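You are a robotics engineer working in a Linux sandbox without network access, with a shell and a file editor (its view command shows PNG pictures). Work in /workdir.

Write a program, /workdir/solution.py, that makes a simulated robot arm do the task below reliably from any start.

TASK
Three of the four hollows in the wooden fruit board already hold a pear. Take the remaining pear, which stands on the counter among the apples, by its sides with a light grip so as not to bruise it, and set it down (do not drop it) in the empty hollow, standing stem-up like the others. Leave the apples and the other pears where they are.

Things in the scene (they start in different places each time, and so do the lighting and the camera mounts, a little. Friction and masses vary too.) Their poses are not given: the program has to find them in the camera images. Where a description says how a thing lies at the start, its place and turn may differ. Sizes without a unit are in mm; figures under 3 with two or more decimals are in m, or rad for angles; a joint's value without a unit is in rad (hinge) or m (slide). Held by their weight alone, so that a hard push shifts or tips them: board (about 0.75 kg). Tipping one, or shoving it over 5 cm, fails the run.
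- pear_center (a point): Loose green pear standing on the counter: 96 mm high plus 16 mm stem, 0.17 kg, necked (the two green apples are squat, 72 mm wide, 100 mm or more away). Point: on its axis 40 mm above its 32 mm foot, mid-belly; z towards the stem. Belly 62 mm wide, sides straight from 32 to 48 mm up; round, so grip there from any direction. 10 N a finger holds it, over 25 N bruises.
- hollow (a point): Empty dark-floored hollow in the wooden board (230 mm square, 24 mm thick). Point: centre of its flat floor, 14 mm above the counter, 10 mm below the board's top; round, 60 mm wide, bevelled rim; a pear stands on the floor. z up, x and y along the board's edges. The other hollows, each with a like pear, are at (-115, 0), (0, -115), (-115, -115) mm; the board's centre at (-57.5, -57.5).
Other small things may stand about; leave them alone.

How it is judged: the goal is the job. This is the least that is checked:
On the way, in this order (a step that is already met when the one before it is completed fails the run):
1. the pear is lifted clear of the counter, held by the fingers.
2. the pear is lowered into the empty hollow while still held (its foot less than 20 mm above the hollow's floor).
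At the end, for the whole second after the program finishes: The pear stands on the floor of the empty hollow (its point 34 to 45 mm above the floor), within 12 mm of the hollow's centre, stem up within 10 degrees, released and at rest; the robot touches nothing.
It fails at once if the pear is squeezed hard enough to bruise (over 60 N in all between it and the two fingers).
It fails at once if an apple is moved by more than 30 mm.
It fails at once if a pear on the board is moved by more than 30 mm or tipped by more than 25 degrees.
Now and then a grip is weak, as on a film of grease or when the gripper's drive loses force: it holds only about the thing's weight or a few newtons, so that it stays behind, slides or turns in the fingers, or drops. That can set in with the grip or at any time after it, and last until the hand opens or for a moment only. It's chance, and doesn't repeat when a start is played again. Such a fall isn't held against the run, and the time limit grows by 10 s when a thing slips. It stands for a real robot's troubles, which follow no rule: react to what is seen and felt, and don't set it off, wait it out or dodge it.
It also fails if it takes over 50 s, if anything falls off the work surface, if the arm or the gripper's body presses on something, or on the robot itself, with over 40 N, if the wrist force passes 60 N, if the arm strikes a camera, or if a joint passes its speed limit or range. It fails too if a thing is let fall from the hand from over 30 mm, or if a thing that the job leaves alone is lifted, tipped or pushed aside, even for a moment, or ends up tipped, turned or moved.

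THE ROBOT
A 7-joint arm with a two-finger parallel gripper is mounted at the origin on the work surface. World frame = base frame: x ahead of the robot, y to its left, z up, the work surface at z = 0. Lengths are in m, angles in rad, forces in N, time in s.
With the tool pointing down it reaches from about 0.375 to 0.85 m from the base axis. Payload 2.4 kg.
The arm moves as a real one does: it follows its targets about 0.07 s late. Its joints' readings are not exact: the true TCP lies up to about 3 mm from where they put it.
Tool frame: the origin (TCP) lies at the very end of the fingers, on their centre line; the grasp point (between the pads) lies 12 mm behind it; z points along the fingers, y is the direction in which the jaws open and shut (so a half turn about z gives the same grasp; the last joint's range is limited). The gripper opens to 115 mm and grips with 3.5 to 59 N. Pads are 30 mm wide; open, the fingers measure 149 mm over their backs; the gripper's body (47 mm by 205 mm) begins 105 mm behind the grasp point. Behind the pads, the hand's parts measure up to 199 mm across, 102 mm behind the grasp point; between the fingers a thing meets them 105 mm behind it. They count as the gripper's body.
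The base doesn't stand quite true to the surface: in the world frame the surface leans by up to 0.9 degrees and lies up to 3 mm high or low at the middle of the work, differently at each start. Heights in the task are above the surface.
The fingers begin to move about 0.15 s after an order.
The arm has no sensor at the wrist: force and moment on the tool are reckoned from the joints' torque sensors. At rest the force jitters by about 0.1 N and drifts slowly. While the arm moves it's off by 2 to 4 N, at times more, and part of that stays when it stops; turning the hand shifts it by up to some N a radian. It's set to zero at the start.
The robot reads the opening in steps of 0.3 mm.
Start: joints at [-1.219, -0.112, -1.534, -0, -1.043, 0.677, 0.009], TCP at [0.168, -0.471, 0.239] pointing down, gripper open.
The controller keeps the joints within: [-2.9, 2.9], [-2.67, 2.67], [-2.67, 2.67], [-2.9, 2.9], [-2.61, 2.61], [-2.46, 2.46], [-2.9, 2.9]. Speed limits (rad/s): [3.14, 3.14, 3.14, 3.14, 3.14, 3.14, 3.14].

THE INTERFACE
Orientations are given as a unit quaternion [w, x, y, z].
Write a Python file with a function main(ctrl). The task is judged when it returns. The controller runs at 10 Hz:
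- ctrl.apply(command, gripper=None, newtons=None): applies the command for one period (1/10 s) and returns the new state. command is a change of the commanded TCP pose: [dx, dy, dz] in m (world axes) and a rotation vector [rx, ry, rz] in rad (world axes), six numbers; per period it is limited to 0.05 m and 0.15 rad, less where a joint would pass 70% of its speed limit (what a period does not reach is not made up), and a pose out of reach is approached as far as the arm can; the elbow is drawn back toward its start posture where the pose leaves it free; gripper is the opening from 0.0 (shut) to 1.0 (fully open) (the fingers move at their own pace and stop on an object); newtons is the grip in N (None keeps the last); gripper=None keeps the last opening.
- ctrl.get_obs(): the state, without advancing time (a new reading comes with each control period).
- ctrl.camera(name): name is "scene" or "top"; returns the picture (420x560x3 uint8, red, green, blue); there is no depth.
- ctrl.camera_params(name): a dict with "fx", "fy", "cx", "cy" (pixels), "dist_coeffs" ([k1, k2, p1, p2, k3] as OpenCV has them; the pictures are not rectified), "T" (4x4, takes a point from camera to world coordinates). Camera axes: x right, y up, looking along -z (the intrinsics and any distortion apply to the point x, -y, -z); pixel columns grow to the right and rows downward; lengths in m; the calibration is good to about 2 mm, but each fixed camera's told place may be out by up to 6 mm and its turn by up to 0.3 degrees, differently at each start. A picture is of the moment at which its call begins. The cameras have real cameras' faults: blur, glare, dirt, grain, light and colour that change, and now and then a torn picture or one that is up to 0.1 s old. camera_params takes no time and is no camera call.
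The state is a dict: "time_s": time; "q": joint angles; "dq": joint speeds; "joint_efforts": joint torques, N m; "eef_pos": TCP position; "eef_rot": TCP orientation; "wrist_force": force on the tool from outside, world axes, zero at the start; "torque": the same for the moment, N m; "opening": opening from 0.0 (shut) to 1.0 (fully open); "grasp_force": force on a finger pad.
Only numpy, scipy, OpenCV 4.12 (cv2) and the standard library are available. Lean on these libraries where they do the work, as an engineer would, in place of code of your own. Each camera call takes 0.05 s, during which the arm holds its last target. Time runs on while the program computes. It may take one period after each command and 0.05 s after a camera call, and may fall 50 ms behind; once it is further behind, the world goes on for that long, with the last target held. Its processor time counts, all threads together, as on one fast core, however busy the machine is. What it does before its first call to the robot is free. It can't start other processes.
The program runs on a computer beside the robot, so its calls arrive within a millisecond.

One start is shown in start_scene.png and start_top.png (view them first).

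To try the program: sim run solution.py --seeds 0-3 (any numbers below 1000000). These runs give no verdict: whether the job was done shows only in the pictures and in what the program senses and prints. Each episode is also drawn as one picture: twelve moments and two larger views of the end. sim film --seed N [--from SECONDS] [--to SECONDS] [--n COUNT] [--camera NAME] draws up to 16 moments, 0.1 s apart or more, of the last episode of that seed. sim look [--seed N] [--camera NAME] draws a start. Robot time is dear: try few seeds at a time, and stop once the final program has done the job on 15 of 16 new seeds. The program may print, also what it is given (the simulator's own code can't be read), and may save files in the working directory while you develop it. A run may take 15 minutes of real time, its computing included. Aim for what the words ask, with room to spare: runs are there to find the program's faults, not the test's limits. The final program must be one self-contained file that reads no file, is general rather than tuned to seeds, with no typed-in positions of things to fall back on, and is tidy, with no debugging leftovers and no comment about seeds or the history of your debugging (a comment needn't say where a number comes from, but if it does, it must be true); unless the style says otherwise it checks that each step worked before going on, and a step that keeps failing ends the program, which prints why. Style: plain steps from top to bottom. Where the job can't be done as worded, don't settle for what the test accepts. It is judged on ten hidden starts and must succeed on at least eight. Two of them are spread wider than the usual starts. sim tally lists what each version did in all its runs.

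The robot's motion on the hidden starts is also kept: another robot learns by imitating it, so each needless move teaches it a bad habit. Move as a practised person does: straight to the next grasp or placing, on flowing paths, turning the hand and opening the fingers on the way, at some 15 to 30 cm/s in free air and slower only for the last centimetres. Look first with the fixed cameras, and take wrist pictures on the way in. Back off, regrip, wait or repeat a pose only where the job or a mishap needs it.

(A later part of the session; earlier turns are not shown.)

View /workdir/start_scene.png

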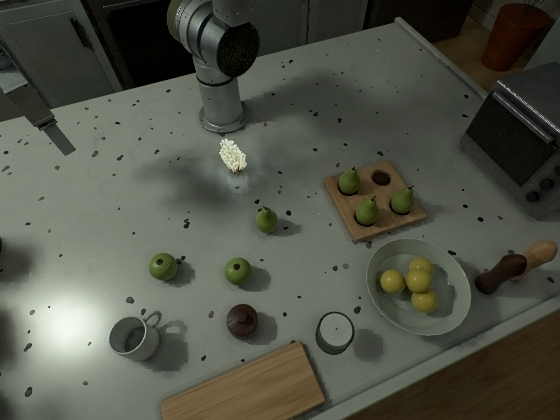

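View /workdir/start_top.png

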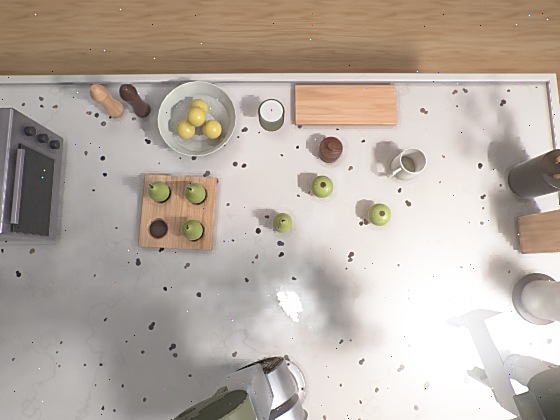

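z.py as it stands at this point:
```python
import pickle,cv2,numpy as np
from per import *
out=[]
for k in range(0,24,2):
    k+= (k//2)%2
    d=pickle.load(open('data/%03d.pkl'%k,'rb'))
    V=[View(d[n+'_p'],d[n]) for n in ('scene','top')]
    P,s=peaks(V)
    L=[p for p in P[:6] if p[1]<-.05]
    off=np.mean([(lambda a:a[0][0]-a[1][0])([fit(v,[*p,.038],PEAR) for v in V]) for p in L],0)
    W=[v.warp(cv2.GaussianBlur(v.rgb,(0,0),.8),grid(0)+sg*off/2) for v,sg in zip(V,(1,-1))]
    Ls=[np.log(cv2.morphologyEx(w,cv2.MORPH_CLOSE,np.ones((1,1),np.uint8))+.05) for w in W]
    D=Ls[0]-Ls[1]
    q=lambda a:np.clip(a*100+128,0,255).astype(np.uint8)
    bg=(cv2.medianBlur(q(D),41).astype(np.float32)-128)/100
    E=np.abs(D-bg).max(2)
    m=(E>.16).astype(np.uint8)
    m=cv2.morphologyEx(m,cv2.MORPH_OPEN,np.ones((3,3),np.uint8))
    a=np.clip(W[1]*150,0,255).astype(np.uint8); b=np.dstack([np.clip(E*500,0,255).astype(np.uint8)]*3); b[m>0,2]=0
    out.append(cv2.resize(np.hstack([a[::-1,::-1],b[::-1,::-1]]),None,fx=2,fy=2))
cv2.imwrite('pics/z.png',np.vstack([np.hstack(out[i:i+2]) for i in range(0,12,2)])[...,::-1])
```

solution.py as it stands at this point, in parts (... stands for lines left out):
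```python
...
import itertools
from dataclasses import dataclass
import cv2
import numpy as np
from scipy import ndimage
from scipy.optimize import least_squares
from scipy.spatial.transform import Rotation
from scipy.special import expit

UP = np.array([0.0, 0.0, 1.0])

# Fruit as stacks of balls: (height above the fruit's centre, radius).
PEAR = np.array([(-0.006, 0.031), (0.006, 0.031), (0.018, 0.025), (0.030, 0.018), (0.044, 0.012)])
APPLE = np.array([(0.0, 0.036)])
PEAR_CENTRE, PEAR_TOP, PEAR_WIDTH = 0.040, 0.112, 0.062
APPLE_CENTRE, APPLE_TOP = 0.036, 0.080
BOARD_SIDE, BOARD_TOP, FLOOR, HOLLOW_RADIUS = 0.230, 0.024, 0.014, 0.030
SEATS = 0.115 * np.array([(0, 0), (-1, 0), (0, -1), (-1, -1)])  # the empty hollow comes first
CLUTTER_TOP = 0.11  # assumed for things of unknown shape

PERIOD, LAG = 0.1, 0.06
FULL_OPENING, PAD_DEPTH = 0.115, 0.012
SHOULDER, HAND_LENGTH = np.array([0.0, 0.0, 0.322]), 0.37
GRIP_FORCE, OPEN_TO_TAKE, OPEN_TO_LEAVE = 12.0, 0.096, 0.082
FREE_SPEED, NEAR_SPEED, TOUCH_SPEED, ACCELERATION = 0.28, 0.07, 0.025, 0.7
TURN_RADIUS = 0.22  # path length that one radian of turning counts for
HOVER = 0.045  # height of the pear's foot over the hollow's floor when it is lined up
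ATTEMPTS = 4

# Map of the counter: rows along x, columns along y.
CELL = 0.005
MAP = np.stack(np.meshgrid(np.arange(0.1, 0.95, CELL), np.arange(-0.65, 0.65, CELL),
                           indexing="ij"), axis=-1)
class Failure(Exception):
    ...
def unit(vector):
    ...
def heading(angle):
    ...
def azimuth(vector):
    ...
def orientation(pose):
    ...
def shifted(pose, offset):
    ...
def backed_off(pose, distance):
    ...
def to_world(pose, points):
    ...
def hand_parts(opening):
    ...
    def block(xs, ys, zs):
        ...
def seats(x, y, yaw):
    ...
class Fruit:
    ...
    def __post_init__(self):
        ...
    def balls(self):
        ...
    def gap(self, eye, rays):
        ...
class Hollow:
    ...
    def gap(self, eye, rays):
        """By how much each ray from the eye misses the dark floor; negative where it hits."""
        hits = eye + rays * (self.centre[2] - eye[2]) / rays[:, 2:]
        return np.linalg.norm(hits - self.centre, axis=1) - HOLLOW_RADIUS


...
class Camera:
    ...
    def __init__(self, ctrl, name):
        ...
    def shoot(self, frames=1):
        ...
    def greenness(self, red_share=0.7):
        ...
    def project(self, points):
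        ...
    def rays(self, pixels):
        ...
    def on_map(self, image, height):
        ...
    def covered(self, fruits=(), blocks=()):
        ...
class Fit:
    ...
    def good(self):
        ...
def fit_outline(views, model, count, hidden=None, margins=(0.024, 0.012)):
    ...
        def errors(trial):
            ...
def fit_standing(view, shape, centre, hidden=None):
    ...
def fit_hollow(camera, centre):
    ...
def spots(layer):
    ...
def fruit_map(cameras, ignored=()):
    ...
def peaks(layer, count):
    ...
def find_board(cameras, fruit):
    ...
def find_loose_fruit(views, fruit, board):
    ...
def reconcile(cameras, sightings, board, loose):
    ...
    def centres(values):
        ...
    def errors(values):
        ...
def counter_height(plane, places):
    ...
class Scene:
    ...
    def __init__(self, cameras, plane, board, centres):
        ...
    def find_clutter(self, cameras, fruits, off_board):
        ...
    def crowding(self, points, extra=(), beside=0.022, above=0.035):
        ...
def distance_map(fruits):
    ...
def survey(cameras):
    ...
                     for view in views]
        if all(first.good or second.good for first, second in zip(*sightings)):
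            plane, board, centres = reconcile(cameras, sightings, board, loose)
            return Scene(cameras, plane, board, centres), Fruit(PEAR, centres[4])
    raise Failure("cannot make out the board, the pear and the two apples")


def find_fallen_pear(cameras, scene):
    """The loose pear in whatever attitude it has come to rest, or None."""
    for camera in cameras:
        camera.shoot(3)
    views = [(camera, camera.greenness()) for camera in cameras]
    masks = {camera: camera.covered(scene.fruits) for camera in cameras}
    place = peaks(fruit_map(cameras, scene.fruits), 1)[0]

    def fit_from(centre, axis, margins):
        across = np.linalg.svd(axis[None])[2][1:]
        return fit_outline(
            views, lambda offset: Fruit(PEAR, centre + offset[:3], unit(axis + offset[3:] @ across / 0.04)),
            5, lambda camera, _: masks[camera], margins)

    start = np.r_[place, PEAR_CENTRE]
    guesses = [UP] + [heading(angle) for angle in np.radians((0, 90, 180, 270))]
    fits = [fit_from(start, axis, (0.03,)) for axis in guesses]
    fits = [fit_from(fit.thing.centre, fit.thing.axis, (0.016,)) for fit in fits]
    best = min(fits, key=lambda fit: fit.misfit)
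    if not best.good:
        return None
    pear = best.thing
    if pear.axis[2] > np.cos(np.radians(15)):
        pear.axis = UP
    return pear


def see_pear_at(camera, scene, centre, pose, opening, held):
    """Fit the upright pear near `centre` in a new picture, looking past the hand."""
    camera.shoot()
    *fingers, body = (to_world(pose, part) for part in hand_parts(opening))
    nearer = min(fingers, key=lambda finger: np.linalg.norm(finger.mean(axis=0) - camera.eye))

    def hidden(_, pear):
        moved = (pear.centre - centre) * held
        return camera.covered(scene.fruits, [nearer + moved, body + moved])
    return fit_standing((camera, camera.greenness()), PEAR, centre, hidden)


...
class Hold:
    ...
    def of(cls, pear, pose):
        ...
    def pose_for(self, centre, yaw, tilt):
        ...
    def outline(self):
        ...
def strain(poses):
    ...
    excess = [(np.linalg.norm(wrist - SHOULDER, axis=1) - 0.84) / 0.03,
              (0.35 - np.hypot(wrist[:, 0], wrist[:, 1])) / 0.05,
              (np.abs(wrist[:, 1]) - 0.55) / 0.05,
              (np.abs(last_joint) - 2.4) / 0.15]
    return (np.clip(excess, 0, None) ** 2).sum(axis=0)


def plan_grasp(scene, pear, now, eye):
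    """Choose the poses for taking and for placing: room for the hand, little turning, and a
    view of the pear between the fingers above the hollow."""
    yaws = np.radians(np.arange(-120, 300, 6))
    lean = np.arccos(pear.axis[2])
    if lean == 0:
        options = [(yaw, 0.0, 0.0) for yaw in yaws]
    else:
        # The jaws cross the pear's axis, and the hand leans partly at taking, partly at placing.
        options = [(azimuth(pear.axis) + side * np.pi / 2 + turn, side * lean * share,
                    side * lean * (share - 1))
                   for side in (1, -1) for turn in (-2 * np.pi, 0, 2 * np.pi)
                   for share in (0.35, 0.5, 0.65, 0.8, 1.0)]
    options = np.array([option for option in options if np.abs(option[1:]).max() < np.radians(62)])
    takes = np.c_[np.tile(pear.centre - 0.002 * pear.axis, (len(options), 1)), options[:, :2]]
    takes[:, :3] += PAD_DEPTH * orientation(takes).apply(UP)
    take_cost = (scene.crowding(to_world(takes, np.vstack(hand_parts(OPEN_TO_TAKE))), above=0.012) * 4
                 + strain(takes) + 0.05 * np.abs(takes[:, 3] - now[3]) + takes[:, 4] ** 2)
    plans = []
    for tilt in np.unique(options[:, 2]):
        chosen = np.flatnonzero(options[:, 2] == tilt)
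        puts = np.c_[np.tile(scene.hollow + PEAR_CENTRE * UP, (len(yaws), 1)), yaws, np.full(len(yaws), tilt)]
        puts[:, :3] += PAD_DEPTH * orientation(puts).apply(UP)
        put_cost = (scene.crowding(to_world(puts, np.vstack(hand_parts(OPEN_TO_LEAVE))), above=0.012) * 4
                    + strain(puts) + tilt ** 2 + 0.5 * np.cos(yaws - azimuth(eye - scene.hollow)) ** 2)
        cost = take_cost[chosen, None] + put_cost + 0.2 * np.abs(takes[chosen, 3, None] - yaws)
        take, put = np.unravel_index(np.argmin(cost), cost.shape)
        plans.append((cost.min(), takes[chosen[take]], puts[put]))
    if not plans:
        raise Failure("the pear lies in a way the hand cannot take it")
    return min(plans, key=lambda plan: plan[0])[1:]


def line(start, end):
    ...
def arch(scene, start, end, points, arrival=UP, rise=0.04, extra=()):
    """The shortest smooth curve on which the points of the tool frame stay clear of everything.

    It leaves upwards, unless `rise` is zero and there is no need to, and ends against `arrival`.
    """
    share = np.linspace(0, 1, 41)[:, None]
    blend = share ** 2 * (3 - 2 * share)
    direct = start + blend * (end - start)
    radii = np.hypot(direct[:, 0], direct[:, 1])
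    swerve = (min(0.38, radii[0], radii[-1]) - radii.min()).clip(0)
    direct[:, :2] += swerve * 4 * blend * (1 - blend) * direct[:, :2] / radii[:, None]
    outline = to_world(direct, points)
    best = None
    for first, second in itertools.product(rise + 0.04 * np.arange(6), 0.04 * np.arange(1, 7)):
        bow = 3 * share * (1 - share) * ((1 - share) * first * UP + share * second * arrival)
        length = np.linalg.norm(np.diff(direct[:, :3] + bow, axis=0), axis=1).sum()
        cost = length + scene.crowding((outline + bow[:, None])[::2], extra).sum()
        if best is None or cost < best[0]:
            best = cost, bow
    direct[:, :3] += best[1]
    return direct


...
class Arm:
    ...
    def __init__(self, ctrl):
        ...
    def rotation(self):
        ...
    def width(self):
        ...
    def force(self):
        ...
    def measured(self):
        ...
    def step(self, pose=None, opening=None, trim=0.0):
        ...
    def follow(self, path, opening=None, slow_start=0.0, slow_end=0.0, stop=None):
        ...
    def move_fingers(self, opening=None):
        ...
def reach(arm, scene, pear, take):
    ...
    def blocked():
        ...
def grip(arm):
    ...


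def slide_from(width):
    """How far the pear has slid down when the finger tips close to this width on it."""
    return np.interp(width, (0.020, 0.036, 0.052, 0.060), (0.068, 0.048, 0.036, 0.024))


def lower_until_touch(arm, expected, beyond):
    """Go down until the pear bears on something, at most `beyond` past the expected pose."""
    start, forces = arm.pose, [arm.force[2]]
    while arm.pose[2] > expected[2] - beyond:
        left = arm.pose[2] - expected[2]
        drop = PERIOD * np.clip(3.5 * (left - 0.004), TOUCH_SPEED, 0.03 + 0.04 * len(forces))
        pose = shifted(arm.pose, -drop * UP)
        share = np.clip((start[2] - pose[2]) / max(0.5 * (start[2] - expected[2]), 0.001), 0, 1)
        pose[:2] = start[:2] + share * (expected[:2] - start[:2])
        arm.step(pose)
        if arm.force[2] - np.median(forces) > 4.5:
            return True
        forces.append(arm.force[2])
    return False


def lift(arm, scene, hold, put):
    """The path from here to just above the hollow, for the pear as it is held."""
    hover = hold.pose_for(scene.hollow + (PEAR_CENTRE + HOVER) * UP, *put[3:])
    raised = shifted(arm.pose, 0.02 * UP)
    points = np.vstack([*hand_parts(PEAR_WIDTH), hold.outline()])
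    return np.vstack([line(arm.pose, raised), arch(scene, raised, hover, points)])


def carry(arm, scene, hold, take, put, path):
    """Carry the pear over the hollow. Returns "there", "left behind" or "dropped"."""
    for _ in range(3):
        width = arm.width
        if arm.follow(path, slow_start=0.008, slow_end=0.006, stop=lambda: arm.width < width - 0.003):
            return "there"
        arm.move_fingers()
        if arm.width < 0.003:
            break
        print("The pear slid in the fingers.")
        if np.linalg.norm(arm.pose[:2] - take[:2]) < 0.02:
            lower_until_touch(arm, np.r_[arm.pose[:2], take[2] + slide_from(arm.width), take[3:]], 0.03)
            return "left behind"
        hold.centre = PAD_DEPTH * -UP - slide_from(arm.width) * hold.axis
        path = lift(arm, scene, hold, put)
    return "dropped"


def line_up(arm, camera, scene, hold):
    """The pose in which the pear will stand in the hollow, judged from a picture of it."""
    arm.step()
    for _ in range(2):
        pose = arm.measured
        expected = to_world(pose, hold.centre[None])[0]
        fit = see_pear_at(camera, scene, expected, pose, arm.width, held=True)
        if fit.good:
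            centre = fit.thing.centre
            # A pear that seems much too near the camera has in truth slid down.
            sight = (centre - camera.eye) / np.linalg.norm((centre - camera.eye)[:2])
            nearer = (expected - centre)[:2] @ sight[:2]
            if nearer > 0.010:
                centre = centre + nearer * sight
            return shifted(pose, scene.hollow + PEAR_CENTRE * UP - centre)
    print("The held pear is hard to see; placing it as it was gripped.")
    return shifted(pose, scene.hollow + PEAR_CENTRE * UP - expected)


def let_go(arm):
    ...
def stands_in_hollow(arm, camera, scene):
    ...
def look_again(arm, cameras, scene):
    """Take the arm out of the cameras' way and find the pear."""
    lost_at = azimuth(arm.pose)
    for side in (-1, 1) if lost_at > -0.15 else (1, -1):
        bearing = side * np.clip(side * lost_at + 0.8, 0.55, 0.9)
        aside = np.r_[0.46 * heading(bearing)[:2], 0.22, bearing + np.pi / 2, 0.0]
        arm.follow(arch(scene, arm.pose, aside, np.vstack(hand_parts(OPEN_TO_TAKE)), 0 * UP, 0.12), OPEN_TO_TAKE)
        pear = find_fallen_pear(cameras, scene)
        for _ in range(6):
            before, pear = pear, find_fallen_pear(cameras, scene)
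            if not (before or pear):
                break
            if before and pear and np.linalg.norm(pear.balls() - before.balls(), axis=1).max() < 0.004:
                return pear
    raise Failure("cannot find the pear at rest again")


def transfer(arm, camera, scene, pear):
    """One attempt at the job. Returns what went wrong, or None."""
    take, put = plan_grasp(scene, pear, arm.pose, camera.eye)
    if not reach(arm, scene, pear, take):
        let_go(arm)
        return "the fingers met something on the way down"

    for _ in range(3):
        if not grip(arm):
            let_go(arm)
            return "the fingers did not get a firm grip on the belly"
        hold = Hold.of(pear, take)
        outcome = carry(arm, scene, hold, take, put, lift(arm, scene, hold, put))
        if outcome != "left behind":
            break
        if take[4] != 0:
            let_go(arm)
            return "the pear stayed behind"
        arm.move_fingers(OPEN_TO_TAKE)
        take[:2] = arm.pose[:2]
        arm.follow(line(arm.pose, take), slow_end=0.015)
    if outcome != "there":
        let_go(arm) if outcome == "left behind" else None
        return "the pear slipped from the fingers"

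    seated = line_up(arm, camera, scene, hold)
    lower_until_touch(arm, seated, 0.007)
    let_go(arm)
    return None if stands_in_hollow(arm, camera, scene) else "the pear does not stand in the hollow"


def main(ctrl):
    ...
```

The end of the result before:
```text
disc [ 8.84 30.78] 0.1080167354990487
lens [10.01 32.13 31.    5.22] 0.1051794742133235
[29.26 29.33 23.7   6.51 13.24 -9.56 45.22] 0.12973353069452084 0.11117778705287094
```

```bash
cd /workdir; python3 - <<'E'
s=open('solution.py').read()
s=s.replace("[(-0.006, 0.031), (0.006, 0.031), (0.018, 0.025), (0.030, 0.018), (0.044, 0.012)]","[(-0.008, 0.031), (0.006, 0.031), (0.018, 0.025), (0.032, 0.015), (0.044, 0.014)]")
s=s.replace("BOARD_SIDE, BOARD_TOP, FLOOR, HOLLOW_RADIUS = 0.230, 0.024, 0.014, 0.030\n","BOARD_SIDE, BOARD_TOP, FLOOR = 0.230, 0.024, 0.014\nMOUTH_RADIUS, MOUTH_HEIGHT = 0.031, 0.008  # the dark disc that the empty hollow shows\n")
s=s.replace('''misses the dark floor; negative where it hits."""
        hits = eye + rays * (self.centre[2] - eye[2]) / rays[:, 2:]
        return np.linalg.norm(hits - self.centre, axis=1) - HOLLOW_RADIUS''','''misses the dark disc; negative where it hits."""
        mouth = self.centre + MOUTH_HEIGHT * UP
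        hits = eye + rays * (mouth[2] - eye[2]) / rays[:, 2:]
        return np.linalg.norm(hits - mouth, axis=1) - MOUTH_RADIUS''')
open('solution.py','w').write(s)
E
OMP_NUM_THREADS=1 python3 off.py | tail -8
cat > hooks.py <<'E'

import pickle, os
np.set_printoptions(precision=1,suppress=True,linewidth=220)
_main=main; LOG=[]; PICS=[]; _c=None
def _wrap(name,fmt):
    f=globals()[name]
    def g(*a,**k):
        r=f(*a,**k); t=_c.get_obs()['time_s']; s=fmt(r,*a,**k)
        LOG.append((name,s)); print('%.1f'%t,name,s); return r
    globals()[name]=g
def _see(r,cam,scene,centre,pose,opening,held):
    PICS.append((cam.rgb,cam.project(r.thing.balls()),cam.project(centre)))
    return 'dev %s swell %.1f mis %.2f con %.2f'%((r.thing.centre-centre)*1e3,r.swell*1e3,r.misfit,r.contrast)
_wrap('see_pear_at',_see)
_wrap('plan_grasp',lambda r,sc,p,*a:'%s %s %s %s axis %s'%(r[0][:3]*1e3,np.degrees(r[0][3:]),r[1][:3]*1e3,np.degrees(r[1][3:]),p.axis))
_wrap('grip',lambda r,a:'%s w %.1f err %s'%(r,a.width*1e3,(a.measured-a.pose)[:3]*1e3))
_wrap('carry',lambda r,a,*b:'%s w %.1f'%(r,a.width*1e3))
_wrap('lower_until_touch',lambda r,a,e,b:'%s %s'%(r,(a.measured-e)[:3]*1e3))
_wrap('find_fallen_pear',lambda r,*a:r and '%s %s'%(r.centre*1e3,r.axis*100))
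class _W:
    def __init__(s,c): s.c=c; s.n=0
    def __getattr__(s,k): return getattr(s.c,k)
    def apply(s,cmd,g=None,n=None):
        g,n=FAULT(s,g,n)
        o=s.c.apply(cmd,g,n); LOG.append((o,cmd,g)); return o
def FAULT(s,g,n): return g,n
def main(ctrl):
    global _c; _c=ctrl
    try: _main(_W(ctrl))
    finally:
        k=len(os.listdir('log')); print('log',k); pickle.dump((LOG,PICS),open('log/%d.pkl'%k,'wb'))
E
cat > show.py <<'E'
import pickle,sys,numpy as np
np.set_printoptions(precision=1,suppress=True,linewidth=220)
L,P=pickle.load(open('log/%s.pkl'%sys.argv[1],'rb')); a,b=map(float,sys.argv[2:4]); t=0
for l in L:
    if len(l)==3: t=l[0]['time_s']
    if not a<=t<=b: continue
    if len(l)==2: print('   ',*l); continue
    o,c,g=l; print('%.2f'%t,o['eef_pos']*1e3,'c',c[:3]*1e3,'%.2f'%np.linalg.norm(c[3:]),'F',o['wrist_force'],'w %.1f %.1f'%(o['opening']*115,o['grasp_force']))
E
cat solution.py hooks.py > dev.py; sim run dev.py --seeds 0-3
```

```text
20 0.50 0.00 [ 565.2 -224.6   42.5] [524.6 306.4   9.1] [ -0.6   0.2 -13.9] [ 6. 30.] bad [] maxres 1.7 hol [(0.8, 0.2), (0.5, 0.14)]
21 0.66 0.00 [ 475.2 -224.3   41.7] [553.3 115.1  14.1] [ 0.6 -1.4 -4.2] [42. 42.] bad [] maxres 1.0 hol [(-0.0, 0.08), (0.2, 0.04)]
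22 0.68 0.01 [ 447.1 -179.4   40.1] [555.1 399.1  12. ] [-0.4  2.2 -4.1] [36. 36.] bad [] maxres 1.1 hol [(-1.3, 0.16), (0.7, 0.18)]
23 0.80 0.01 [ 521.6 -106.7   40.6] [523.  116.6  12.2] [ -0.5   2.9 -10.8] [54. 54.] bad [] maxres 1.8 hol [(-0.3, 0.08), (0.4, 0.06)]
[[-0.2 -0.3  0.5 -0.2  0.2 -0.1  0.1  0.1  0.9 -0.1 -0.4  0.1 -0.7  0.3]
 [ 0.2  0.2 -0.2  0.1  0.1 -0.1 -0.2 -0.1 -0.9  0.2  0.3 -0.2  0.6 -0.2]] 
 [[0.7 0.7 0.5 0.4 0.7 0.5 0.5 0.4 0.6 0.3 0.3 0.2 0.3 0.2]
 [0.3 0.4 0.4 0.5 0.4 0.4 0.3 0.4 0.5 0.4 0.3 0.3 0.3 0.3]]
seed 0: ran (8.97 s, 0.28 s of it while the program computed)
  peaks (forces smoothed over 0.04 s; joint_speed as a share of its limit): {'wrist_N': 20.94, 'joint_speed': 0.19}
  printed:
    0.6 plan_grasp [ 435.3 -171.8   27.1] [60.  0.] [465.   79.4  43.7] [60.  0.] axis [0. 0. 1.]
    3.7 grip True w 61.0 err [ 0.4 -1.1 -0.3]
    5.3 carry there w 60.7
    5.4 see_pear_at dev [-1.9 -0.1  0. ] swell -0.6 mis 0.17 con 0.21
    6.3 lower_until_touch True [0.  0.9 1.2]
    7.7 see_pear_at dev [1.6 2.3 0. ] swell -0.1 mis 0.13 con 0.25
    Done: the pear stands in the hollow.
    log 5
seed 1: ran (9.96 s, 0.46 s of it while the program computed)
  peaks (forces smoothed over 0.04 s; joint_speed as a share of its limit): {'wrist_N': 14.4, 'joint_speed': 0.19}
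  printed:
    0.8 plan_grasp [ 505.4 -164.7   25.2] [42.  0.] [509.4 304.6  39.5] [42.  0.] axis [0. 0. 1.]
    4.0 grip True w 61.3 err [ 0.6 -1.3  0.1]
    6.3 carry there w 61.3
    6.4 see_pear_at dev [-1.   3.5  0. ] swell -2.3 mis 0.22 con 0.21
    7.3 lower_until_touch True [0.4 1.  1.1]
    8.7 see_pear_at dev [2.2 0.6 0. ] swell -0.6 mis 0.15 con 0.23
    Done: the pear stands in the hollow.
    log 4
seed 2: ran (9.4 s, 0.3 s of it while the program computed)
  peaks (forces smoothed over 0.04 s; joint_speed as a share of its limit): {'wrist_N': 5.54, 'joint_speed': 0.2}
  printed:
    0.6 plan_grasp [ 387.  -371.2   23.8] [48.  0.] [489.3 235.   42.1] [48.  0.] axis [0. 0. 1.]
    3.1 grip True w 60.7 err [-0.1 -1.1  0.1]
    6.0 carry there w 60.7
    6.2 see_pear_at dev [ 2.1 -1.7  0. ] swell -1.2 mis 0.20 con 0.23
    6.8 lower_until_touch True [0.2 0.4 6.6]
    8.1 see_pear_at dev [0.4 5.4 0. ] swell 0.8 mis 0.12 con 0.21
    Done: the pear stands in the hollow.
    log 3
seed 3: ran (10.86 s, 0.36 s of it while the program computed)
  peaks (forces smoothed over 0.04 s; joint_speed as a share of its limit): {'wrist_N': 10.68, 'joint_speed': 0.18}
  printed:
    0.7 plan_grasp [ 673.2 -111.5   26.1] [42.  0.] [441.2 336.9  39. ] [42.  0.] axis [0. 0. 1.]
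    4.5 grip True w 60.7 err [ 2.  -1.4  1.1]
    7.4 carry there w 60.7
    7.5 see_pear_at dev [-3.4  0.8  0. ] swell -1.5 mis 0.14 con 0.18
    8.2 lower_until_touch True [-1.5  1.6  2.8]
    9.6 see_pear_at dev [-2.2  4.1  0. ] swell -0.6 mis 0.12 con 0.22
    Done: the pear stands in the hollow.
    log 2
seed 0 drawn, picture: /workdir/pics/film_30_0.png
seed 1 drawn, picture: /workdir/pics/film_30_1.png
seed 2 drawn, picture: /workdir/pics/film_30_2.png
seed 3 drawn, picture: /workdir/pics/film_30_3.png
4 run
```

```bash
cd /workdir; python3 show.py 3 0 20; python3 show.py 5 5.3 7; cat > pp.py <<'E'
import pickle,sys,numpy as np,cv2
T=[]
for k in sys.argv[1:]:
    for rgb,b,c in pickle.load(open('log/%s.pkl'%k,'rb'))[1]:
        x,y=c.astype(int)-30; im=cv2.resize(np.clip(rgb[y:y+60,x:x+60]*190,0,255).astype(np.uint8),None,fx=5,fy=5,interpolation=cv2.INTER_CUBIC)
        for p in b: cv2.circle(im,((p-(x,y)+.5)*5).astype(int).tolist(),2,(255,0,0),-1)
        cv2.putText(im,k,(5,20),0,.7,(255,255,0),2); T.append(im)
while len(T)%6: T.append(T[0]*0)
cv2.imwrite('pics/z.png',np.vstack([np.hstack(T[i:i+6]) for i in range(0,len(T),6)])[...,::-1])
E
python3 pp.py 5 4 3 2
```

View /workdir/pics/z.png

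View /workdir/pics/film_30_2.png

```text
    plan_grasp [ 387.  -371.2   23.8] [48.  0.] [489.3 235.   42.1] [48.  0.] axis [0. 0. 1.]
0.70 [ 166.7 -464.9  229.8] c [ 2.8  1.2 -0.9] 0.01 F [ 1.5  0.3 -0.7] w 115.0 0.0
0.80 [ 170.8 -463.3  229.6] c [ 8.2  3.5 -2.7] 0.02 F [-1.3 -0.7 -1.5] w 112.4 0.0
0.90 [ 182.6 -462.6  230.6] c [13.7  5.8 -4.7] 0.03 F [-3.  -1.4 -0.6] w 101.5 0.0
1.00 [ 199.6 -457.   227.2] c [19.2  8.1 -6.7] 0.04 F [-1.8 -1.1  0.2] w 96.7 0.0
1.10 [ 220.1 -447.6  219.8] c [22.  10.6 -9.8] 0.05 F [-2.2 -1.6 -0.6] w 96.0 0.0
1.20 [ 242.8 -436.6  211.2] c [21.9 10.3 -9.9] 0.05 F [-0.7  1.3 -0.1] w 96.0 0.0
1.30 [ 265.  -426.8  202.3] c [ 21.7   9.9 -10.2] 0.05 F [-1.1 -0.6  0.5] w 96.0 0.0
1.40 [ 286.6 -416.6  191.8] c [ 21.5   9.8 -10.7] 0.05 F [-0.4  0.2 -0.4] w 96.0 0.0
1.50 [ 308.2 -406.8  180.9] c [ 21.4   9.5 -11. ] 0.05 F [-0.7 -0.7 -0.3] w 96.0 0.0
1.60 [ 329.5 -397.2  169.6] c [ 21.1   9.3 -11.6] 0.05 F [-0.5  0.5  0.3] w 96.0 0.0
1.70 [ 350.5 -388.2  157.6] c [ 20.5   9.  -12.9] 0.05 F [-1.9  0.1 -0.2] w 96.0 0.0
1.80 [ 369.9 -379.5  144.2] c [ 16.2   7.1 -13.4] 0.04 F [ 0.1 -0.7  0.2] w 96.0 0.0
1.90 [ 383.7 -373.3  130.1] c [  8.1   3.6 -13.8] 0.02 F [1.3 1.8 0.9] w 96.0 0.0
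2.00 [ 388.9 -372.6  114.5] c [ -0.1   0.1 -19.6] 0.00 F [1.8 1.6 1.5] w 96.0 0.0
2.10 [ 387.  -373.4   92.5] c [ -0.4   0.3 -25.3] 0.00 F [-1.3 -0.3  0.9] w 96.0 0.0
2.20 [ 385.2 -371.1   65.9] c [  0.    0.4 -20.8] 0.00 F [-1.1  0.3 -0.5] w 96.0 0.0
2.30 [ 384.2 -369.8   46.2] c [  0.4  -0.1 -13.4] 0.00 F [-0.5  0.8 -0.2] w 96.0 0.0
2.40 [ 385.3 -371.6   36.4] c [ 0.5 -0.3 -7.1] 0.00 F [ 1.4 -0.3  0.5] w 96.0 0.0
2.50 [ 387.4 -373.1   31.8] c [ 0.3  0.1 -6.5] 0.00 F [ 0.5  0.3 -1.6] w 96.0 0.0
2.60 [ 387.3 -373.1   26.5] c [-0.1  0.4 -3.6] 0.00 F [ 0.4 -0.   0.1] w 96.0 0.0
2.70 [ 386.5 -371.7   23.5] c [-0.1  0.3 -0.1] 0.00 F [ 0.8 -0.9  1.1] w 96.0 0.0
2.80 [ 387.1 -372.3   24.1] c [0. 0. 0.] 0.00 F [ 1.5 -0.3  1.5] w 93.4 0.0
2.90 [ 386.7 -371.9   23.6] c [0. 0. 0.] 0.00 F [ 0.5  0.4 -0.5] w 82.5 0.0
3.00 [ 387.1 -372.6   24. ] c [0. 0. 0.] 0.00 F [ 0.7 -0.9 -0.2] w 70.3 0.3
3.10 [ 386.9 -372.3   23.8] c [0. 0. 0.] 0.00 F [ 0.7 -0.9 -1.9] w 60.7 12.0
    grip True w 60.7 err [-0.1 -1.1  0.1]
3.20 [ 387.  -372.2   23.8] c [0.  0.  3.4] 0.00 F [ 0.9 -0.9 -0.6] w 60.7 12.0
3.30 [ 386.  -371.    24.5] c [0.  0.  7.9] 0.00 F [ 1.9 -1.7 -3.6] w 60.7 12.0
3.40 [ 383.2 -368.2   33.9] c [ 0.1  0.5 13.8] 0.00 F [ 1.5  1.6 -5.6] w 60.7 12.0
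3.50 [ 385.5 -370.4   53.3] c [ 0.9  5.4 19.8] 0.00 F [ 1.  -3.5 -3.8] w 60.7 12.0
3.60 [ 387.6 -363.8   76.5] c [ 3.1 16.5 21.4] 0.00 F [ 0.5 -3.9 -2.3] w 60.7 12.0
3.70 [ 392.8 -345.3   98.9] c [ 4.1 23.6 15.5] 0.00 F [-1.1 -0.6 -2.1] w 60.7 12.0
3.80 [ 400.8 -322.8  116.2] c [ 4.1 26.1 10.2] 0.00 F [ 0.7 -0.8  0.3] w 60.7 12.0
3.90 [ 403.5 -294.6  124.4] c [ 3.5 27.4  6.6] 0.00 F [-0.  -0.6 -1.5] w 60.7 12.0
4.00 [ 407.  -266.6  130. ] c [ 4.  27.4  4.7] 0.00 F [ 1.2 -0.8 -2.3] w 60.7 12.0
4.10 [ 410.7 -238.6  134.2] c [ 4.2 27.4  3.6] 0.00 F [ 1.1 -1.3 -2.9] w 60.7 12.0
4.20 [ 414.4 -210.8  137.4] c [ 4.4 27.4  2.3] 0.00 F [-1.6  1.2 -1.3] w 60.7 12.0
4.30 [ 418.9 -183.   139.4] c [ 4.6 27.4  1.5] 0.00 F [ 1.  -1.1 -2.4] w 60.7 12.0
4.40 [ 423.8 -155.5  140.7] c [ 4.6 27.4  0.8] 0.00 F [ 2.5  0.5 -1.4] w 60.7 12.0
4.50 [ 428.5 -128.   141.3] c [ 4.6 27.4  0.1] 0.00 F [-1.7  1.5 -2.2] w 60.7 12.0
4.60 [ 433.3 -100.5  141.2] c [ 4.5 27.3 -0.5] 0.00 F [ 0.9 -1.5 -2.8] w 60.7 12.0
4.70 [437.9 -73.  140.5] c [ 4.5 27.3 -1. ] 0.00 F [ 1.8 -1.8 -2.8] w 60.7 12.0
4.80 [441.6 -45.5 140.1] c [ 4.5 27.3 -1.5] 0.00 F [ 0.5 -0.2 -2.7] w 60.7 12.0
4.90 [444.5 -18.1 138.1] c [ 4.7 27.2 -2.1] 0.00 F [ 0.3 -1.3 -2.4] w 60.7 12.0
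5.00 [447.1   9.  133.9] c [ 5.  27.2 -2.5] 0.00 F [-1.   0.9 -4.8] w 60.7 12.0
5.10 [453.6  36.1 131.7] c [ 5.4 27.2 -2.6] 0.00 F [ 0.  -1.5 -3.5] w 60.7 12.0
5.20 [459.6  63.4 129. ] c [ 4.9 27.1 -3.2] 0.00 F [-1.4 -0.9 -2.2] w 60.7 12.0
5.30 [465.4  90.7 125.6] c [ 4.7 27.1 -3.7] 0.00 F [-0.4  0.4 -2. ] w 60.7 12.0
5.40 [469.8 117.7 121.6] c [ 4.5 27.  -4.4] 0.00 F [ 0.5 -0.3 -0.9] w 60.7 12.0
5.50 [474.4 144.7 116.9] c [ 4.5 26.8 -5.1] 0.00 F [-0.4 -0.7 -1.9] w 60.7 12.0
5.60 [479.  171.5 111.3] c [ 4.4 26.6 -6.2] 0.00 F [ 0.8 -0.8 -2.6] w 60.7 12.0
5.70 [483.4 197.4 104.7] c [ 3.8 22.7 -6.8] 0.00 F [ 1.   0.3 -0.8] w 60.7 12.0
5.80 [486.6 218.   97.4] c [ 2.5 15.5 -6.5] 0.00 F [-0.2  1.3 -1.8] w 60.7 12.0
5.90 [488.4 230.9  90.6] c [ 1.3  7.8 -6. ] 0.00 F [-0.7  3.  -1.9] w 60.7 12.0
6.00 [487.6 236.   83.9] c [ 0.2  0.9 -2.9] 0.00 F [ 1.   2.  -2.6] w 60.7 12.0
    carry there w 60.7
6.10 [487.2 235.9  82.3] c [ 0.3 -0.3  0.6] 0.00 F [ 0.5  1.2 -3.3] w 60.7 12.0
    see_pear_at dev [ 2.1 -1.7  0. ] swell -1.2 mis 0.20 con 0.23
6.25 [490.5 237.3  82.2] c [-0.6  0.5 -7. ] 0.00 F [ 0.9 -1.  -1.6] w 60.7 12.0
6.35 [492.  239.3  74.8] c [ -1.    0.8 -11. ] 0.00 F [ 1.3 -0.6 -0.8] w 60.7 12.0
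6.45 [486.5 238.3  60.6] c [-0.4  0.3 -8.1] 0.00 F [-1.9  0.4 -2.9] w 60.7 12.0
6.55 [484.9 237.9  51.9] c [ 0.   0.  -5.2] 0.00 F [-0.5 -0.4 -2.5] w 60.7 12.0
6.65 [486.8 238.1  48.5] c [ 0.   0.  -3.4] 0.00 F [-0.3 -0.2  0.3] w 60.7 12.0
6.75 [487.4 237.1  46.7] c [ 0.   0.  -2.5] 0.00 F [ 1.3 -3.2  4.4] w 60.7 12.0
    lower_until_touch True [0.2 0.4 6.6]
6.85 [487.7 237.5  44.9] c [0. 0. 0.] 0.00 F [ 1.7 -2.5  3.2] w 60.7 12.0
6.95 [487.6 238.1  44.3] c [0. 0. 0.] 0.00 F [0.7 1.4 0.6] w 63.3 0.0
7.05 [487.5 238.3  44.1] c [0. 0. 0.] 0.00 F [0.2 0.1 1. ] w 74.2 0.0
7.15 [487.5 238.4  44.1] c [0. 0. 0.] 0.00 F [0.2 0.6 0.9] w 80.9 0.0
7.25 [487.5 238.4  44.1] c [0. 0. 0.] 0.00 F [-0.4  0.5  0.8] w 81.9 0.0
7.35 [487.5 238.4  44.1] c [0.  0.  3.5] 0.00 F [-0.4  0.7  0.8] w 81.9 0.0
7.45 [485.2 237.6  44.6] c [0.  0.  7.6] 0.00 F [ 0.5  1.1 -2.4] w 81.9 0.0
7.55 [482.2 236.3  53.5] c [ 0.   0.  13.4] 0.00 F [-2.2 -0.9 -2.5] w 81.9 0.0
7.65 [485.2 237.8  72.8] c [ 0.   0.  20.4] 0.00 F [ 0.1  0.1 -3.7] w 81.9 0.0
7.75 [486.4 238.4  97.5] c [ 0.4 -0.2 25.4] 0.00 F [ 1.   0.3 -2.5] w 81.9 0.0
7.85 [488.8 239.5 124. ] c [ 0.1 -0.3 18.2] 0.00 F [-0.3  0.8 -0. ] w 81.9 0.0
7.95 [489.2 239.6 140.1] c [-0.3 -0.5 10.3] 0.00 F [-0.2 -0.8  0.9] w 81.9 0.0
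8.05 [487.  238.6 145.6] c [-0.3 -0.5  3.1] 0.00 F [ 1.6  1.2 -0.2] w 81.9 0.0
    see_pear_at dev [0.4 5.4 0. ] swell 0.8 mis 0.12 con 0.21
5.38 [466.6  80.5  86.8] c [-0.1 -0.3 -0.1] 0.00 F [-5.4  0.4 -2.5] w 60.7 12.0
    see_pear_at dev [-1.9 -0.1  0. ] swell -0.6 mis 0.17 con 0.21
5.53 [467.   80.6  84.4] c [ 0.6  0.  -7. ] 0.00 F [-5.4 -1.8 -0.4] w 60.7 12.0
5.62 [467.7  80.7  74.9] c [  0.9   0.  -11. ] 0.00 F [-5.7  0.2 -2.5] w 60.7 12.0
5.72 [465.4  80.   62. ] c [ 0.4  0.  -8. ] 0.00 F [-3.5 -1.  -2. ] w 60.7 12.0
5.83 [465.2  80.1  54.4] c [ 0.   0.  -5.2] 0.00 F [-6.2  0.8 -3.3] w 60.7 12.0
5.92 [466.5  80.3  50.8] c [ 0.   0.  -3.4] 0.00 F [-5.1 -0.8 -2.5] w 60.7 12.0
6.03 [466.8  80.3  48.4] c [ 0.   0.  -2.5] 0.00 F [-5.8  0.6 -2.3] w 60.7 12.0
6.12 [467.   80.4  46.1] c [ 0.   0.  -2.5] 0.00 F [-5.5  0.6 -3.3] w 60.7 12.0
6.22 [467.   80.3  43.6] c [ 0.   0.  -2.5] 0.00 F [-4.9 -1.  -2.9] w 60.7 12.0
6.33 [466.9  80.4  42.9] c [ 0.   0.  -2.5] 0.00 F [-8.8  0.6 16. ] w 60.7 12.0
    lower_until_touch True [0.  0.9 1.2]
6.42 [467.   80.3  42.8] c [0. 0. 0.] 0.00 F [-9.3  0.1 20.2] w 60.7 12.0
6.53 [468.6  80.4  41. ] c [0. 0. 0.] 0.00 F [-3.2 -0.4 -1.9] w 63.6 0.0
6.62 [467.   80.2  39.3] c [0. 0. 0.] 0.00 F [-6.3  0.4 -0.7] w 74.2 0.0
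6.72 [467.3  80.2  39.4] c [0. 0. 0.] 0.00 F [-5.4  1.1 -1.3] w 80.9 0.0
6.83 [467.2  80.1  39.4] c [0. 0. 0.] 0.00 F [-6.3  0.9 -1.5] w 81.9 0.0
6.92 [467.2  80.2  39.3] c [0.  0.  3.5] 0.00 F [-6.5  1.6 -1.3] w 81.9 0.0
```

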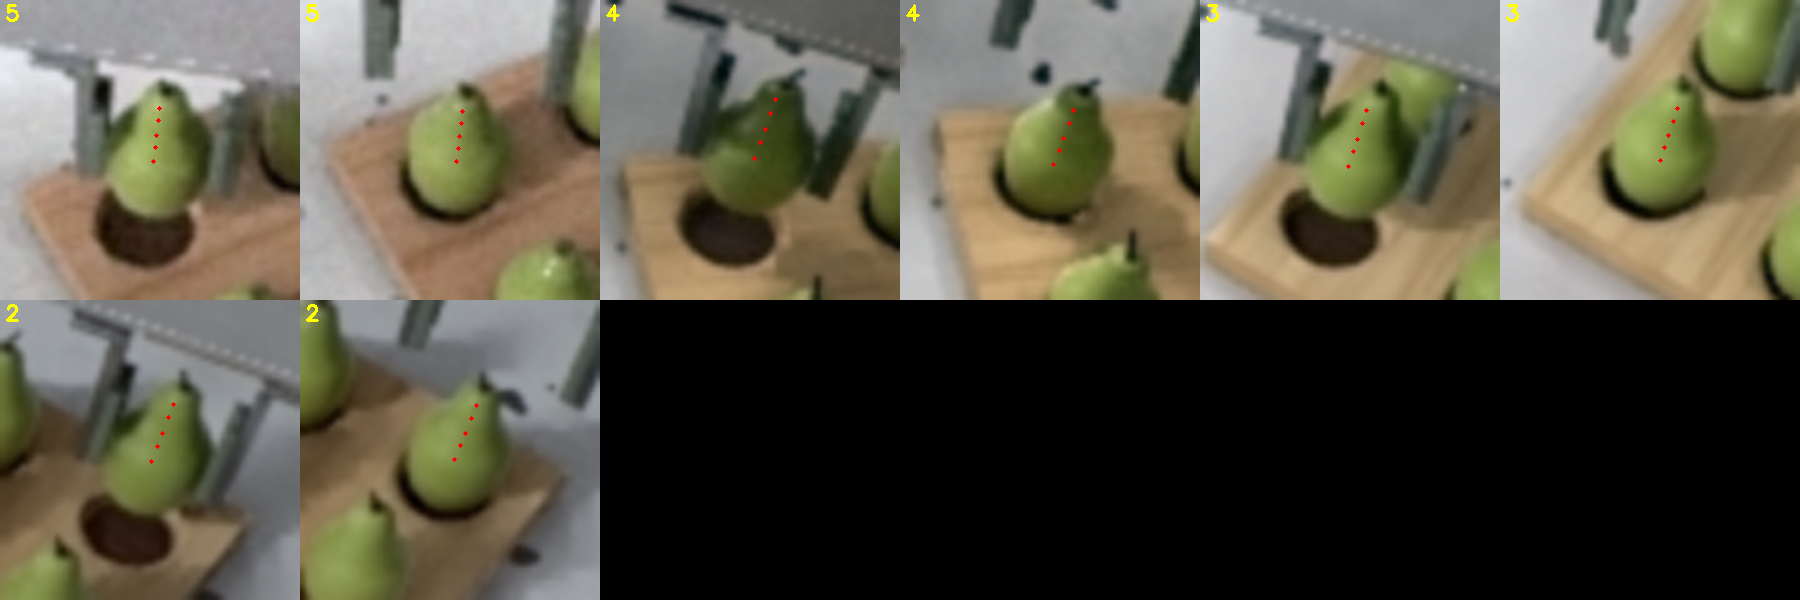

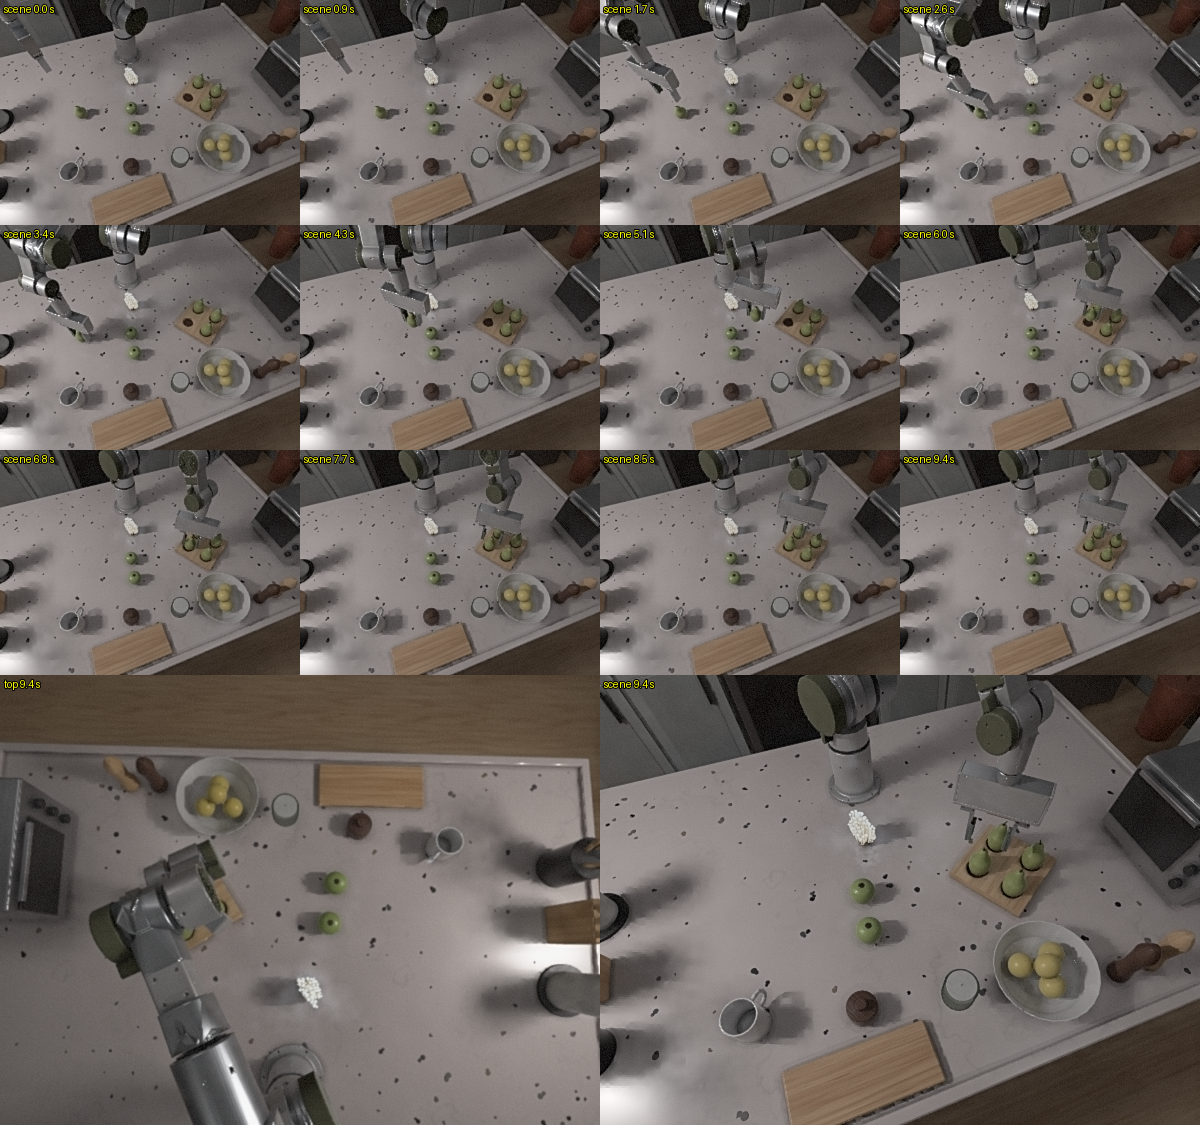

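```bash
cd /workdir; python3 - <<'E'
s=open('solution.py').read()
s=s.replace('''    *fingers, body = (to_world(pose, part) for part in hand_parts(opening))
    nearer = min(fingers, key=lambda finger: np.linalg.norm(finger.mean(axis=0) - camera.eye))

    def hidden(_, pear):
        moved = (pear.centre - centre) * held
        return camera.covered(scene.fruits, [nearer + moved, body + moved])
''','''    hand = [to_world(pose, part) for part in hand_parts(opening)]

    def hidden(_, pear):
        moved = (pear.centre - centre) * held
        return camera.covered(scene.fruits, [part + moved for part in hand])
''')
a=s.index('def lower_until_touch'); b=s.index('def lift(')
s=s[:a]+'''def lower_until_touch(arm, expected, beyond):
    """Go down until the pear bears on something level, at most `beyond` past the expected pose.

    A push from the side means that it is on the hollow's rim, and the hand gives way to it.
    """
    start, aim, forces, nudges = arm.pose, expected[:2], [arm.force], 0
    while arm.pose[2] > expected[2] - beyond:
        left = arm.pose[2] - expected[2]
        speed = np.clip(3.5 * (left - 0.004), TOUCH_SPEED, min(0.04 * len(forces), 0.15))
        pose = shifted(arm.pose, -speed * PERIOD * UP)
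        share = np.clip((start[2] - pose[2]) / max(0.5 * (start[2] - expected[2]), 0.001), 0, 1)
        pose[:2] = start[:2] + share * (aim - start[:2])
        arm.step(pose)
        push = arm.force - np.median(forces, axis=0)
        while push[2] > 4.5:
            if nudges == 4 or np.linalg.norm(push[:2]) < max(2.5, 0.35 * push[2]):
                arm.pose = np.r_[arm.pose[:2], arm.measured[2] - 0.0005, arm.pose[3:]]
                return True
            nudge = 0.0015 * unit(push[:2])
            aim, nudges = aim + nudge, nudges + 1
            arm.step(shifted(arm.pose, np.r_[nudge, 0]))
            push = arm.force - np.median(forces, axis=0)
        forces.append(arm.force)
    return False


'''+s[b:]
s=s.replace("0.28, 0.07, 0.025, 0.7","0.28, 0.07, 0.02, 0.7").replace("0.04 * np.arange(1, 7))","0.04 * np.arange(2, 7))")
open('solution.py','w').write(s)
E
cat solution.py hooks.py > dev.py; sim run dev.py --seeds 4-11 | grep -v -e drawn -e printed -e plan_grasp
```

```text
seed 4: ran (9.47 s, 0.17 s of it while the program computed)
  peaks (forces smoothed over 0.04 s; joint_speed as a share of its limit): {'wrist_N': 20.13, 'joint_speed': 0.18}
    3.9 grip True w 61.0 err [ 0.5 -1.3 -0. ]
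    5.7 carry there w 61.0
    5.8 see_pear_at dev [-0.7 -1.5  0. ] swell 0.3 mis 0.09 con 0.38
    6.8 lower_until_touch True [-0.3 -0.6 -0.6]
    8.2 see_pear_at dev [0.7 0.2 0. ] swell -0.9 mis 0.09 con 0.26
    Done: the pear stands in the hollow.
    log 6
seed 5: ran (10.04 s, 0.24 s of it while the program computed)
  peaks (forces smoothed over 0.04 s; joint_speed as a share of its limit): {'wrist_N': 12.83, 'joint_speed': 0.19}
    3.9 grip True w 61.0 err [ 0.5 -1.6  0.1]
    6.4 carry there w 61.0
    6.6 see_pear_at dev [ 1.2 -0.6  0. ] swell -0.6 mis 0.12 con 0.31
    7.4 lower_until_touch True [0.6 0.6 3.6]
    8.7 see_pear_at dev [-1.   1.1  0. ] swell -0.6 mis 0.10 con 0.23
    Done: the pear stands in the hollow.
    log 9
seed 6: ran (9.94 s, 0.24 s of it while the program computed)
  peaks (forces smoothed over 0.04 s; joint_speed as a share of its limit): {'wrist_N': 11.21, 'joint_speed': 0.19}
    3.7 grip True w 61.0 err [ 0.5 -1.4  0.1]
    6.1 carry there w 61.0
    6.3 see_pear_at dev [-0.3  2.4  0. ] swell 0.3 mis 0.08 con 0.29
    7.3 lower_until_touch True [0.5 0.7 0.6]
    8.6 see_pear_at dev [0.9 1.6 0. ] swell -0.8 mis 0.08 con 0.22
    Done: the pear stands in the hollow.
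    log 7
seed 7: ran (9.13 s, 0.23 s of it while the program computed)
  peaks (forces smoothed over 0.04 s; joint_speed as a share of its limit): {'wrist_N': 18.46, 'joint_speed': 0.21}
    3.1 grip True w 60.7 err [-0.5 -1.4 -0.6]
    5.5 carry there w 60.7
    5.7 see_pear_at dev [-0.8 -1.6  0. ] swell 2.0 mis 0.12 con 0.48
    6.5 lower_until_touch True [-0.3  1.5  4. ]
    7.8 see_pear_at dev [-0.3  3.7  0. ] swell -0.3 mis 0.09 con 0.33
    Done: the pear stands in the hollow.
    log 8
seed 8: ran (10.41 s, 0.11 s of it while the program computed)
  peaks (forces smoothed over 0.04 s; joint_speed as a share of its limit): {'wrist_N': 19.75, 'joint_speed': 0.18}
    3.9 grip True w 61.3 err [ 1.  -1.8  0.7]
    6.9 carry there w 61.0
    7.1 see_pear_at dev [1.8 0.5 0. ] swell -0.6 mis 0.11 con 0.24
    7.8 lower_until_touch True [-0.6  0.8  4.1]
    9.1 see_pear_at dev [-2.7  4.1  0. ] swell -1.6 mis 0.10 con 0.20
    Done: the pear stands in the hollow.
    log 12
seed 9: ran (10.66 s, 0.26 s of it while the program computed)
  peaks (forces smoothed over 0.04 s; joint_speed as a share of its limit): {'wrist_N': 23.27, 'joint_speed': 0.18}
    4.2 grip True w 61.0 err [ 1.  -1.9  0.6]
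    7.0 carry there w 61.0
    7.1 see_pear_at dev [2.1 3.3 0. ] swell -0.6 mis 0.13 con 0.25
    8.0 lower_until_touch True [-1.7  1.4  1.2]
    9.4 see_pear_at dev [-2.   2.6  0. ] swell -1.4 mis 0.12 con 0.21
    Done: the pear stands in the hollow.
    log 11
seed 10: ran (9.43 s, 0.33 s of it while the program computed)
  peaks (forces smoothed over 0.04 s; joint_speed as a share of its limit): {'wrist_N': 21.4, 'joint_speed': 0.19}
    4.2 grip True w 61.0 err [ 1.1 -2.1  0.7]
    5.8 carry there w 61.0
    6.0 see_pear_at dev [2.8 2.6 0. ] swell 0.0 mis 0.11 con 0.34
    6.8 lower_until_touch True [-0.8  1.9  2.3]
    8.1 see_pear_at dev [-1.8  2.7  0. ] swell -1.0 mis 0.09 con 0.25
    Done: the pear stands in the hollow.
    log 10
seed 11: ran (9.87 s, 0.28 s of it while the program computed)
  peaks (forces smoothed over 0.04 s; joint_speed as a share of its limit): {'wrist_N': 22.57, 'joint_speed': 0.28}
    3.0 grip True w 61.0 err [ 0.5 -0.8 -0.1]
    6.3 carry there w 60.7
    6.4 see_pear_at dev [-2.7 -4.6  0. ] swell 0.0 mis 0.12 con 0.34
    7.2 lower_until_touch True [-0.3  1.2  3.3]
    8.6 see_pear_at dev [-1.2  3.4  0. ] swell -1.5 mis 0.11 con 0.26
    Done: the pear stands in the hollow.
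    log 13
8 run
```

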